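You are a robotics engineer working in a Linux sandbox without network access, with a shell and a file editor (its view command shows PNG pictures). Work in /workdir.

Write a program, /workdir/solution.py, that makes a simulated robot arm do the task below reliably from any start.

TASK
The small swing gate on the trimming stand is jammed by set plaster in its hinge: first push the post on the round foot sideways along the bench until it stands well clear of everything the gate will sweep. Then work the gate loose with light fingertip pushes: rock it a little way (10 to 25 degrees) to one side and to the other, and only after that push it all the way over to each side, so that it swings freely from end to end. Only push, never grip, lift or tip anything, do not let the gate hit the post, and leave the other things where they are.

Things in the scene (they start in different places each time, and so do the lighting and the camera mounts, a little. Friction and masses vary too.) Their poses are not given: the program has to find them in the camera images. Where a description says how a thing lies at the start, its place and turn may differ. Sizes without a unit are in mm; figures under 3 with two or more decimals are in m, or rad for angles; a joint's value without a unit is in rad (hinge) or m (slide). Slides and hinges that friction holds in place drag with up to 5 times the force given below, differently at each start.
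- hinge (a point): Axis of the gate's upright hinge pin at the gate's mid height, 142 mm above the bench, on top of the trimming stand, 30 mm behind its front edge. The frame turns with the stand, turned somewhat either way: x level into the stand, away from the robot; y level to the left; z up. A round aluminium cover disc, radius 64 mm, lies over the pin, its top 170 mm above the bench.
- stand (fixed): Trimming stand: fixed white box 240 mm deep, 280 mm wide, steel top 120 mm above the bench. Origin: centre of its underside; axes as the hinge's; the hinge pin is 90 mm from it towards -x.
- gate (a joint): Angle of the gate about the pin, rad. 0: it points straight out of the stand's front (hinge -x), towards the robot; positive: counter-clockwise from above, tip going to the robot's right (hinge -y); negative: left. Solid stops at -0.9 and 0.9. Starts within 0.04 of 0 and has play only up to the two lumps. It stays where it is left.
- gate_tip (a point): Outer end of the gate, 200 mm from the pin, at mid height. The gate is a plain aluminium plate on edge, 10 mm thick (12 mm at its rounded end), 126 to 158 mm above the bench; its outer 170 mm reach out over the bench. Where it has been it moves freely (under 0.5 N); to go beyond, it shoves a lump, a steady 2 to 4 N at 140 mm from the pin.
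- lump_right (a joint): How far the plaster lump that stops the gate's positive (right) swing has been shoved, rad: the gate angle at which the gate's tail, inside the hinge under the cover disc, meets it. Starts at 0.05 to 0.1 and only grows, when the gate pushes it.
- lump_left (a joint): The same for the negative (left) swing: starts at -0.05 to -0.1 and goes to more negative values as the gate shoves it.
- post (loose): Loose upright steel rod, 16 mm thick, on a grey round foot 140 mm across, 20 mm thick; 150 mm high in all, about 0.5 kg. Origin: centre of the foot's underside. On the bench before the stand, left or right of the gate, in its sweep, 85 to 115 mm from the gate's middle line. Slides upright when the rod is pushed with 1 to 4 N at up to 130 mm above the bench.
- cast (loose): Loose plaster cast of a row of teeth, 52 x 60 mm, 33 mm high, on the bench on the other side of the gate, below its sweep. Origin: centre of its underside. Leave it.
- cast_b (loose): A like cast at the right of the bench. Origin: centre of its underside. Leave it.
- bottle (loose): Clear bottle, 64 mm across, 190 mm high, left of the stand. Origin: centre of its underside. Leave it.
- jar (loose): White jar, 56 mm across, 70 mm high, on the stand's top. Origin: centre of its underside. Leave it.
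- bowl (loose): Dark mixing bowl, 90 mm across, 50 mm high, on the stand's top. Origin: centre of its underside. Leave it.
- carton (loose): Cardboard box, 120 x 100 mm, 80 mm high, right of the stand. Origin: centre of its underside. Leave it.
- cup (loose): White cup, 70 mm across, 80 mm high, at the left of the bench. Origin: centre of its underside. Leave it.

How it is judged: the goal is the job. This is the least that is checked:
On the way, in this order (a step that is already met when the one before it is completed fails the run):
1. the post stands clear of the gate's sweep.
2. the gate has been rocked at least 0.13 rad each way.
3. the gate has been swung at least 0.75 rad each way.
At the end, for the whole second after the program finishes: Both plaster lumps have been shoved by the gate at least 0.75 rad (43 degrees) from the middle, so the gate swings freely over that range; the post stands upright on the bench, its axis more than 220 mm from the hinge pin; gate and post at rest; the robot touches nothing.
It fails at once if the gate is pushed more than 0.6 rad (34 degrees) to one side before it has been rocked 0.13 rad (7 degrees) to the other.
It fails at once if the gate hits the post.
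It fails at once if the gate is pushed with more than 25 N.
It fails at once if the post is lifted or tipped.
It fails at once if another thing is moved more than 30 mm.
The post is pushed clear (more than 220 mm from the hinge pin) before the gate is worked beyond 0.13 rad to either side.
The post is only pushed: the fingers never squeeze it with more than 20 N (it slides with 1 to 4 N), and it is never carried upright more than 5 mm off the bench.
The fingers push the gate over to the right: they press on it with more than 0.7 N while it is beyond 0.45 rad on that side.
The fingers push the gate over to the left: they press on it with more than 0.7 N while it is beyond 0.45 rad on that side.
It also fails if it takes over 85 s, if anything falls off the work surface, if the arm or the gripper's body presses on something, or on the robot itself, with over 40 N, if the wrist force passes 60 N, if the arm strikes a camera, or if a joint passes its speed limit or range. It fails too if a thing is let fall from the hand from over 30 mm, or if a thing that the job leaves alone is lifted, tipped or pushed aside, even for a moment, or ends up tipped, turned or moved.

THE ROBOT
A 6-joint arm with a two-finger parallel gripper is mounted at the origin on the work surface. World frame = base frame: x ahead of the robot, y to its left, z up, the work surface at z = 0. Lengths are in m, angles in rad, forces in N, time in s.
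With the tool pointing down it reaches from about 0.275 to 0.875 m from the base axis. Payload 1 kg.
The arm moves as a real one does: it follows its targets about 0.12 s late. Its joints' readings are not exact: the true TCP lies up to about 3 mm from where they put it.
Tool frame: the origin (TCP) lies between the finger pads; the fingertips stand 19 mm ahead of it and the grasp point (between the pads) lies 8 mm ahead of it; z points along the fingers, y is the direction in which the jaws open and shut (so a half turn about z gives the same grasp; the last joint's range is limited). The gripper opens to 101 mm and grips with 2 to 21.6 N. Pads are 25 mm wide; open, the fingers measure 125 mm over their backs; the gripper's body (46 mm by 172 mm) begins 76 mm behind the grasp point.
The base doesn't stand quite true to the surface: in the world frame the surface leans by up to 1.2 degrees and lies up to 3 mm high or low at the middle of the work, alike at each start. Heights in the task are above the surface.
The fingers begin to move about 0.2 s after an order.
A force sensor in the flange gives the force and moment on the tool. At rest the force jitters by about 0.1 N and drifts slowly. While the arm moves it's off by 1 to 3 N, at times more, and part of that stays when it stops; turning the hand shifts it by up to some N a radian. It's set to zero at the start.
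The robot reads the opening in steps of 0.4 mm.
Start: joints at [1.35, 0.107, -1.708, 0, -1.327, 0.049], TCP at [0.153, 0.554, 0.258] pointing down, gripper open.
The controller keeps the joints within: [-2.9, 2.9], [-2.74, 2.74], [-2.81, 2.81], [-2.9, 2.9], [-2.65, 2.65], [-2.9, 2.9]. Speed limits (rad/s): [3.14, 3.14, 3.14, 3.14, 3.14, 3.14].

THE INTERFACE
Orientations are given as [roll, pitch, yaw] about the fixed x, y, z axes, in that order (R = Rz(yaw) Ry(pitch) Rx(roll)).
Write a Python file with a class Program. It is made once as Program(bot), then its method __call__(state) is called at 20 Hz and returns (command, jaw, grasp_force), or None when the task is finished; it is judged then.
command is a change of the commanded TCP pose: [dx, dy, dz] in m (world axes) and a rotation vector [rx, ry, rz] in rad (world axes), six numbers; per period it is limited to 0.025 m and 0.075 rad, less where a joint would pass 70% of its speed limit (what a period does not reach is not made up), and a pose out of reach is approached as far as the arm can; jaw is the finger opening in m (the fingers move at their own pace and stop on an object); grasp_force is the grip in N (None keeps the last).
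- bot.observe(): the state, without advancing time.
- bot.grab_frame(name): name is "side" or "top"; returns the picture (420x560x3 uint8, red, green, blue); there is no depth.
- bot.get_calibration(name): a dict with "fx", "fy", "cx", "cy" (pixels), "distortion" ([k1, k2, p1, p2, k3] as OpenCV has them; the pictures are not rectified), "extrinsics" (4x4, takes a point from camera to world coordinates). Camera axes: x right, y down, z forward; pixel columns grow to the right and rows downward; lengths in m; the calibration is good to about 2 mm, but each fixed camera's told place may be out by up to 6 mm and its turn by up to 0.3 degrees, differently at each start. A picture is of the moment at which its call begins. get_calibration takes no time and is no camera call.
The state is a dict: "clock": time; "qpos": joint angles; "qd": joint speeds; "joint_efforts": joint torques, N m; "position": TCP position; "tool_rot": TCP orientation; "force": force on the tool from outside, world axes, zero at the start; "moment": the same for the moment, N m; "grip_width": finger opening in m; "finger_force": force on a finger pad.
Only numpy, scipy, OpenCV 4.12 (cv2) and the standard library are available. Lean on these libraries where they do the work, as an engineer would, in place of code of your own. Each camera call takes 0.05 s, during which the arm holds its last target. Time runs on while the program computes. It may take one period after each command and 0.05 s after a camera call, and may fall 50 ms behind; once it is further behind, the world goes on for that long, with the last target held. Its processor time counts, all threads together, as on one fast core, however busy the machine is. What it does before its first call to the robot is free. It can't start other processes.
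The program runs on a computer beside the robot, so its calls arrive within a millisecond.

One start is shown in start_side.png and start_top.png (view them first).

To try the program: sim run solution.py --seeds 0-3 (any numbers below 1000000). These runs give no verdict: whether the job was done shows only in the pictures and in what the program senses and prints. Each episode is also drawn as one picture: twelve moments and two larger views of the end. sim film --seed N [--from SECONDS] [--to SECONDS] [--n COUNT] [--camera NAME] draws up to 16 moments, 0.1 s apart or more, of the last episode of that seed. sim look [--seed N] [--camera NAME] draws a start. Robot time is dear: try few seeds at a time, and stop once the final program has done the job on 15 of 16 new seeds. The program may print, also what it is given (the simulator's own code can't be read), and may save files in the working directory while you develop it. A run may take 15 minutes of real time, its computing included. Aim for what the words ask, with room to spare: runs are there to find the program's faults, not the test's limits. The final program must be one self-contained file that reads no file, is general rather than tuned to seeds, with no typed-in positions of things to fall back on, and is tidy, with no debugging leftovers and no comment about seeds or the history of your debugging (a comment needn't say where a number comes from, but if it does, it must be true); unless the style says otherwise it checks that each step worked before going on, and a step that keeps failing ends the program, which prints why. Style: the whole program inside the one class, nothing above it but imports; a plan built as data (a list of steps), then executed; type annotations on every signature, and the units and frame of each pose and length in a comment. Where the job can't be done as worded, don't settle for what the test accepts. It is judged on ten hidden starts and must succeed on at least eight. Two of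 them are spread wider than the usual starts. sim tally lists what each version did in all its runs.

View /workdir/start_side.png

View /workdir/start_top.png

```bash
cd /workdir; ls -la; sim --help; sim run --help; sim look --help; sim film --help; nproc; python3 -c "import cv2,scipy,numpy;print(cv2.__version__,scipy.__version__,numpy.__version__)"; python3 -c "import matplotlib"
```

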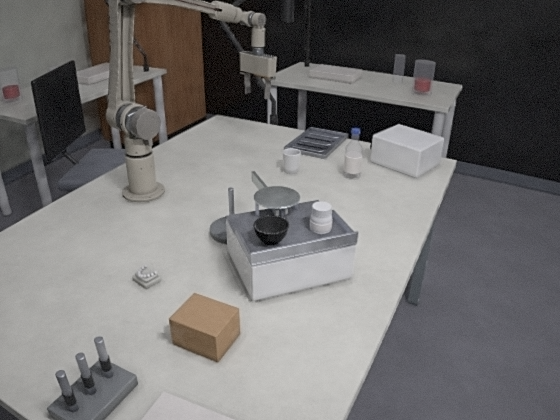

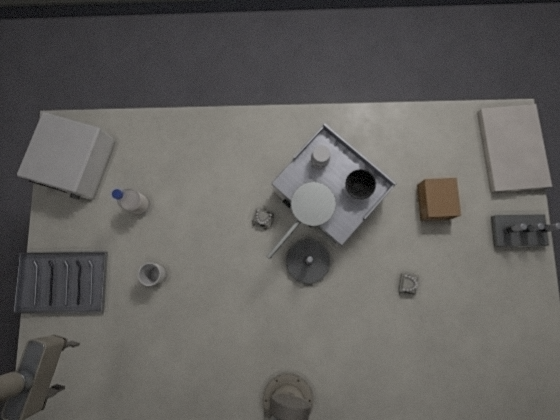

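```text
total 632
drwxr-xr-x  3 agent agent   4096 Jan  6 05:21 .
drwxr-xr-x 23 root  root    4096 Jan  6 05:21 ..
drwxr-xr-x  2 agent agent   4096 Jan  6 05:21 pics
-rw-r--r--  1 agent agent 335981 Jan  1  1970 start_side.png
-rw-r--r--  1 agent agent 294482 Jan  1  1970 start_top.png
usage: sim [-h] {run,look,film,tally} ...

positional arguments:
  {run,look,film,tally}

options:
  -h, --help            show this help message and exit
usage: sim run [-h] [--seeds SEEDS] [--film] program

positional arguments:
  program

options:
  -h, --help     show this help message and exit
  --seeds SEEDS
  --film
usage: sim look [-h] [--seed SEED] [--camera CAMERA]

options:
  -h, --help       show this help message and exit
  --seed SEED
  --camera CAMERA
usage: sim film [-h] [--seed SEED] [--from START] [--to STOP] [--n N]
                [--camera CAMERA]

options:
  -h, --help       show this help message and exit
  --seed SEED
  --from START
  --to STOP
  --n N
  --camera CAMERA
4
4.12.0 1.16.1 2.3.5
Traceback (most recent call last):
  File "<string>", line 1, in <module>
    import matplotlib
ModuleNotFoundError: No module named 'matplotlib'
```

```bash
cd /workdir; mkdir -p data; cat > probe.py <<'E'
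import numpy as np, cv2, pickle, glob
class Program:
    def __init__(s,bot): s.bot=bot
    def __call__(s,st):
        d={'st':st}
        for n in('top','side'):
            d[n]=[s.bot.grab_frame(n) for _ in range(6)]
            d['c'+n]=s.bot.get_calibration(n)
        import os,time
        k=len(glob.glob('/workdir/data/p*.pkl'))
        pickle.dump(d,open('/workdir/data/p%d.pkl'%time.time_ns(),'wb'))
        print(st,d['ctop'],d['cside'])
        return None
E
time sim run probe.py --seeds 0-1; ls data pics; sim look --seed 2; ls -la pics
```

```text
seed 0: ran (1.9 s)
  peaks (forces smoothed over 0.04 s; joint_speed as a share of its limit): {'wrist_N': 0.36, 'joint_speed': 0.0}
  printed:
    {'clock': 0.0, 'qpos': array([ 1.35005208,  0.10649525, -1.72192133,  0.00271905, -1.32676078,
            0.04900039]), 'qd': array([ 2.00508505e-03,  2.84970866e-03, -6.58975700e-03,  1.93700579e-03,
           -1.27802070e-03,  5.52360395e-05]), 'joint_efforts': array([-1.85729476e-01, -1.69315851e+01,  1.36286962e+01, -6.45974341e-01,
           -7.12836879e-02,  4.70200237e-03]), 'position': array([0.15121703, 0.54862608, 0.25001109]), 'tool_rot': array([-3.13963172,  0.01369806,  1.30039022]), 'force': array([0., 0., 0.]), 'moment': array([-3.00795041e-05, -4.23228232e-04,  2.56015159e-04]), 'finger_force': 0.0, 'grip_width': 0.100832} {'fx': 400.1210856352209, 'fy': 400.1210856352209, 'cx': 281.2107835315535, 'cy': 206.20302743402792, 'distortion': array([-0.00252836,  0.        ,  0.        ,  0.        ,  0.        ]), 'extrinsics': array([[-7.28549435e-03, -9.84922216e-01,  1.72844294e-01,
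             3.73660243e-01],
           [-9.99973457e-01,  7.18982705e-03, -1.17956210e-03,
            -1.26203356e-02],
           [-8.09436584e-05, -1.72848300e-01, -9.84948455e-01,
             1.26266989e+00],
           [ 0.00000000e+00,  0.00000000e+00,  0.00000000e+00,
             1.00000000e+00]])} {'fx': 476.24020015589036, 'fy': 476.24020015589036, 'cx': 284.3075908603526, 'cy': 209.27438484815355, 'distortion': array([-0.1634984,  0.       ,  0.       ,  0.       ,  0.       ]), 'extrinsics': array([[ 9.00435997e-01,  2.04567964e-01, -3.83884049e-01,
             1.11242947e+00],
           [ 4.34988485e-01, -4.23096786e-01,  7.94842203e-01,
            -1.11905158e+00],
           [ 1.79143666e-04, -8.82689673e-01, -4.69956285e-01,
             7.61822509e-01],
           [ 0.00000000e+00,  0.00000000e+00,  0.00000000e+00,
             1.00000000e+00]])}
seed 1: ran (1.9 s)
  peaks (forces smoothed over 0.04 s; joint_speed as a share of its limit): {'wrist_N': 0.36, 'joint_speed': 0.0}
  printed:
    {'clock': 0.0, 'qpos': array([ 1.35005435,  0.10649733, -1.7219245 ,  0.0027168 , -1.32676014,
            0.0490064 ]), 'qd': array([ 0.0008407 ,  0.00367052, -0.00634141,  0.00256771,  0.00196211,
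            0.00152443]), 'joint_efforts': array([-1.82934889e-01, -1.69484840e+01,  1.36350744e+01, -6.44060527e-01,
           -5.70430928e-02,  1.15479771e-02]), 'position': array([0.15121614, 0.54862515, 0.25000833]), 'tool_rot': array([-3.13963421,  0.01370256,  1.30038703]), 'force': array([0., 0., 0.]), 'moment': array([0.00490546, 0.00327012, 0.00184843]), 'finger_force': 0.0, 'grip_width': 0.100832} {'fx': 400.1210856352209, 'fy': 400.1210856352209, 'cx': 281.2107835315535, 'cy': 206.20302743402792, 'distortion': array([-0.00252836,  0.        ,  0.        ,  0.        ,  0.        ]), 'extrinsics': array([[-0.01988209, -0.98332458,  0.18076911,  0.35640571],
           [-0.99978248,  0.02069349,  0.00260358, -0.00208529],
           [-0.00630091, -0.18067803, -0.98352211,  1.28395444],
           [ 0.        ,  0.        ,  0.        ,  1.        ]])} {'fx': 476.24020015589036, 'fy': 476.24020015589036, 'cx': 284.3075908603526, 'cy': 209.27438484815355, 'distortion': array([-0.1634984,  0.       ,  0.       ,  0.       ,  0.       ]), 'extrinsics': array([[ 0.90760781,  0.17382808, -0.38214114,  1.11216761],
           [ 0.41838816, -0.44960849,  0.78917904, -1.10474824],
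           [-0.03463242, -0.87614839, -0.48079579,  0.77627034],
           [ 0.        ,  0.        ,  0.        ,  1.        ]])}
2 run
data:
p1799212900224850133.pkl
p1799212900290789072.pkl

pics:
picture: /workdir/pics/look_1.png
total 340
drwxr-xr-x 2 agent agent   4096 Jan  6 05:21 .
drwxr-xr-x 4 agent agent   4096 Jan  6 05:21 ..
-rw-r--r-- 1 agent agent 337974 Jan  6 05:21 look_1.png

real	0m3.395s
user	0m0.025s
sys	0m0.000s
```

```bash
cd /workdir; sed -i '/print(st/d' probe.py; sim run probe.py --seeds 2-11 | grep -c ran; cat > mont.py <<'E'
import pickle,glob,cv2,numpy as np
fs=sorted(glob.glob('data/p*.pkl'))
D=[pickle.load(open(f,'rb')) for f in fs]
for n,(x0,x1,y0,y1) in(('top',(190,410,100,330)),('side',(160,400,130,330))):
    ims=[cv2.resize(np.mean(d[n],0).astype('uint8')[y0:y1,x0:x1,::-1],None,fx=2,fy=2,interpolation=cv2.INTER_CUBIC) for d in D]
    cv2.imwrite(f'm_{n}.png',np.vstack([np.hstack(ims[i:i+4]) for i in range(0,12,4)]))
print(np.std(np.array(D[0]['top'],float),0).mean())
E
python3 mont.py
```

View /workdir/m_top.png

View /workdir/m_side.png

```text
10
1.790773004567508
```

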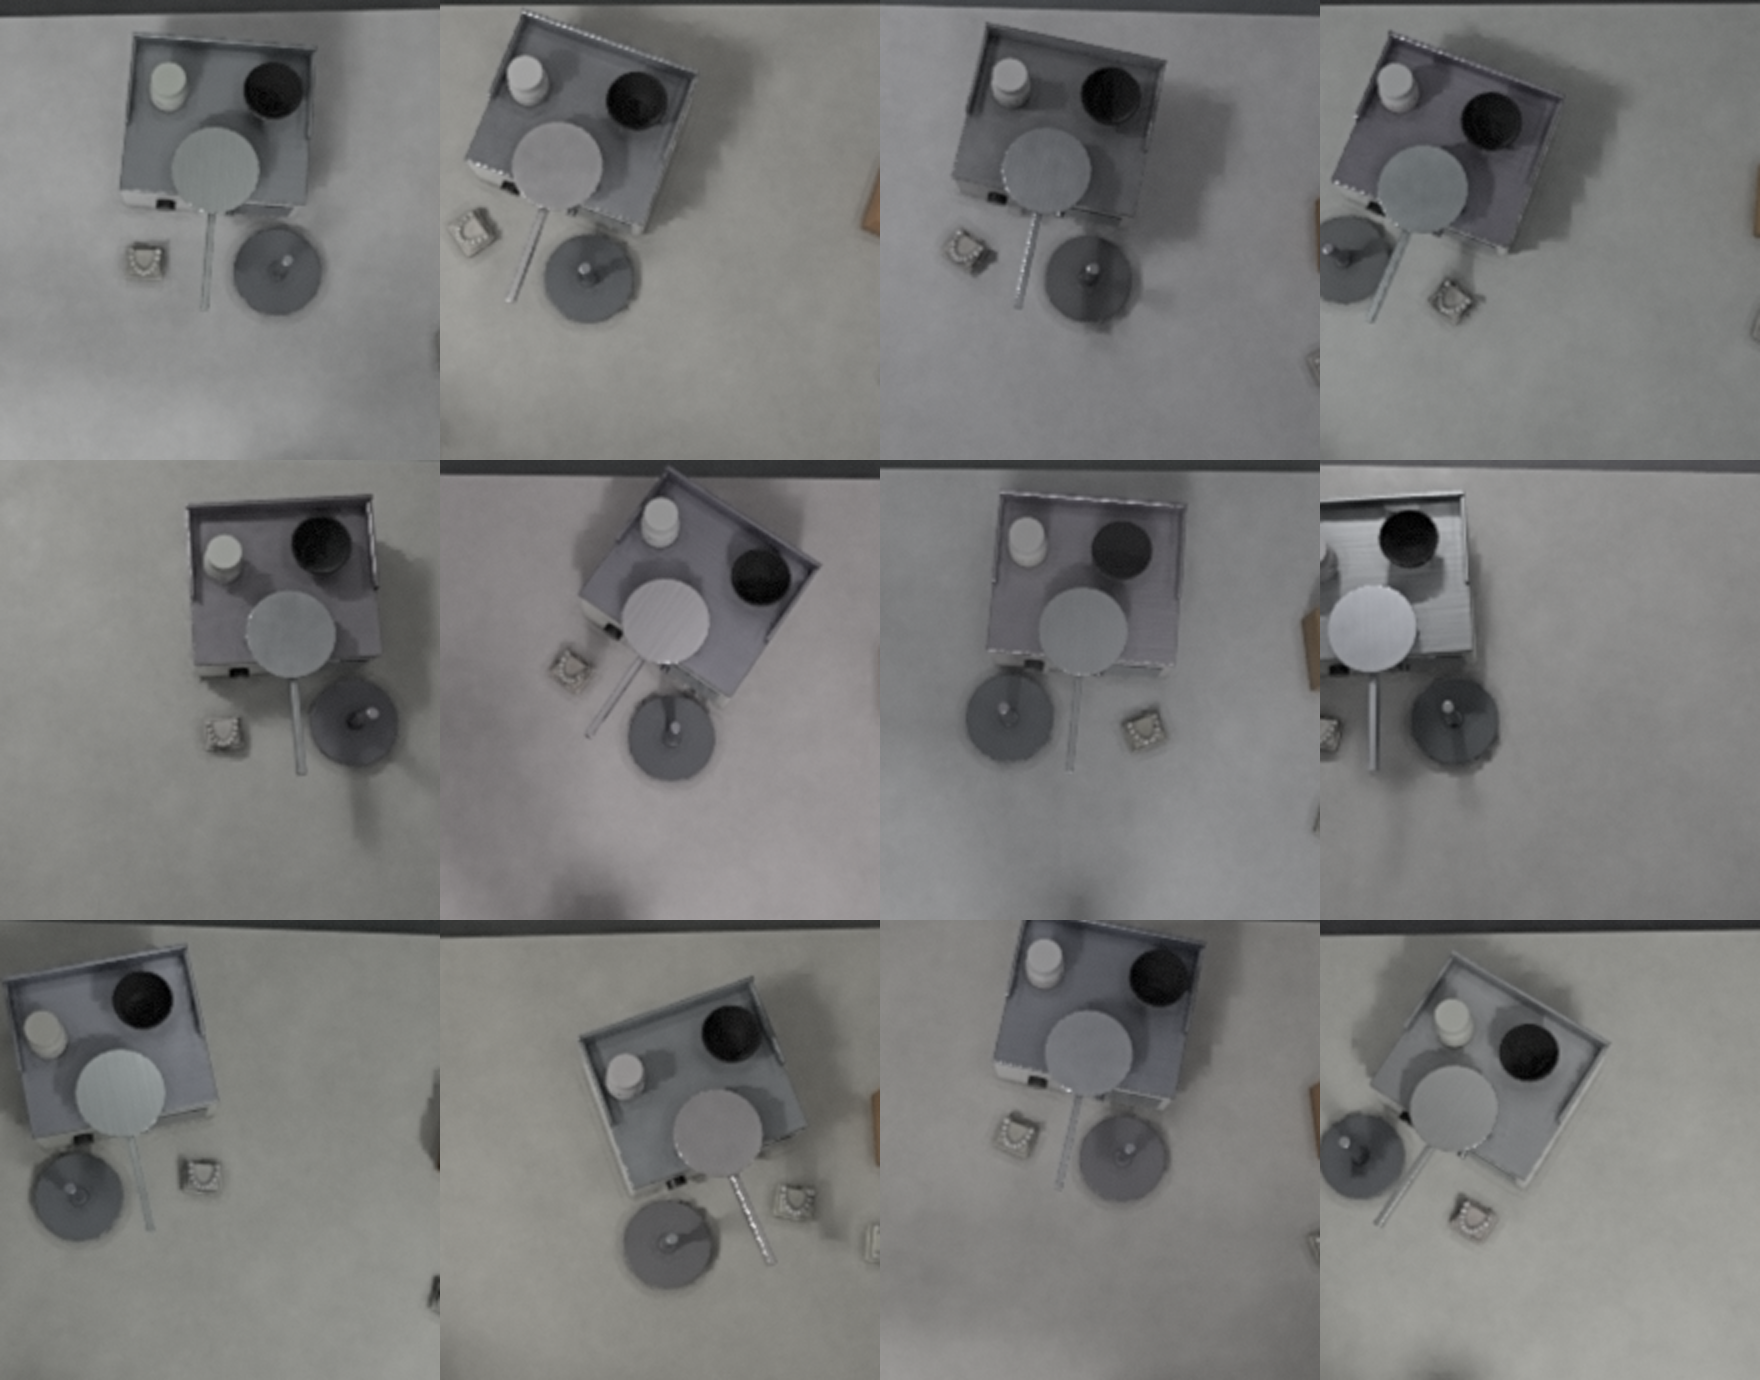

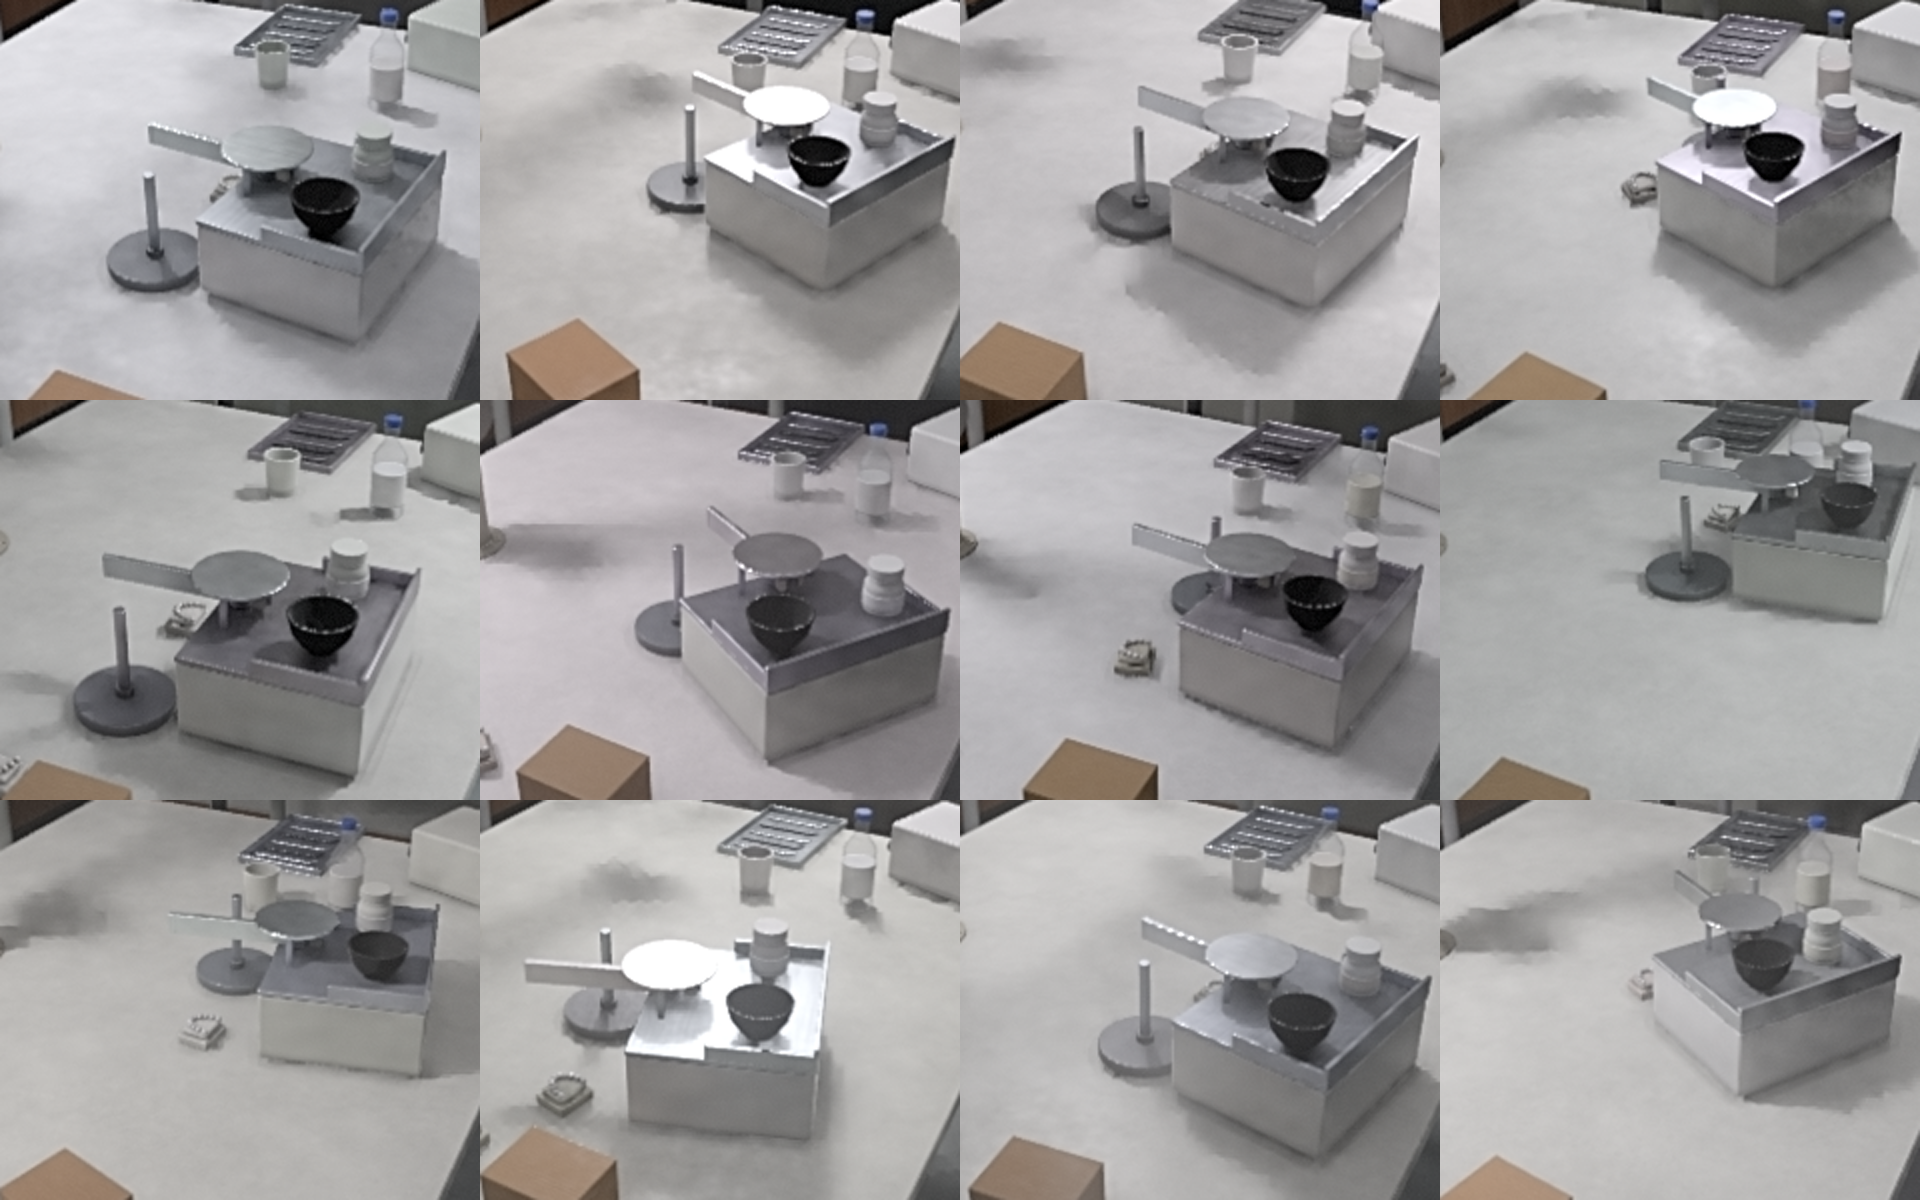

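```bash
cd /workdir; cat > mont2.py <<'E'
import pickle,glob,cv2,numpy as np
fs=sorted(glob.glob('data/p*.pkl'))
D=[pickle.load(open(f,'rb')) for f in fs]
ims=[np.clip(np.mean(d['top'],0)*1.4,0,255).astype('uint8')[80:,:,::-1] for d in D]
cv2.imwrite(f'm_top.png',np.vstack([np.hstack(ims[i:i+3]) for i in range(0,12,3)]))
E
python3 mont2.py
cat > probe2.py <<'E'
import numpy as np, cv2
from scipy.spatial.transform import Rotation as R
class Program:
    def __init__(s,bot): s.bot=bot; s.g=s.run()
    def __call__(s,st):
        s.st=st
        return next(s.g,None)
    def run(s):
        p=s.st['position'].copy(); r=R.from_euler('xyz',s.st['tool_rot']); ims=[]
        for q,yaw,T in(([.4,.3,.4],.6,1.5),([.45,-.55,.42],.45,3),([.45,-.55,.42],.45-1.57,2)):
            q=np.array(q); rv=(R.from_euler('xyz',[np.pi,0,yaw])*r.inv()).as_rotvec(); n=int(T*20)
            w=np.diff((1-np.cos(np.linspace(0,np.pi,n+1)))/2)
            for a in w:
                yield np.r_[(q-p)*a,rv*a],0.0,5
            for i in range(12): yield np.zeros(6),0.0,5
            p=q; r=R.from_rotvec(rv)*r
            print(s.st['position'],s.st['tool_rot'],s.st['force'],s.st['qpos'],s.st['grip_width'])
            ims.append(np.mean([s.bot.grab_frame('side') for _ in range(3)],0).astype('uint8'))
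        cv2.imwrite('/workdir/grip.png',cv2.resize(np.hstack([i[:260,:300] for i in ims[1:]])[...,::-1],None,fx=3,fy=3,interpolation=cv2.INTER_CUBIC))
E
sim run probe2.py --seeds 0
```

View /workdir/m_top.png

View /workdir/grip.png

```text
seed 0: ran (10.05 s)
  peaks (forces smoothed over 0.04 s; joint_speed as a share of its limit): {'wrist_N': 1.0, 'joint_speed': 0.39}
  printed:
    [0.40185054 0.3056754  0.40734294] [ 3.13974279 -0.01326701  0.60091198] [ 3.08076566 -1.72695578 -0.55058816] [ 0.70794581 -0.11291855 -1.65067768 -0.0032572  -1.59083992  0.10695966] 0.000368
    [ 0.45187295 -0.54437113  0.42746597] [ 3.14002669 -0.01364025  0.45052607] [ 3.63381963 -2.59256487 -0.46639883] [-0.8432391   0.40997084 -1.03216772  0.01278907 -1.6942069  -1.29214687] 0.000368
    [ 0.45206777 -0.54441642  0.42759492] [ 3.13972696 -0.01387088 -1.11938289] [  1.58434093 -10.35883685   0.19441862] [-0.83571899  0.40388191 -1.04122289 -0.00570949 -1.68369154  0.28299734] 0.000368
seed 0 drawn, picture: /workdir/pics/film_13_0.png
1 run
```

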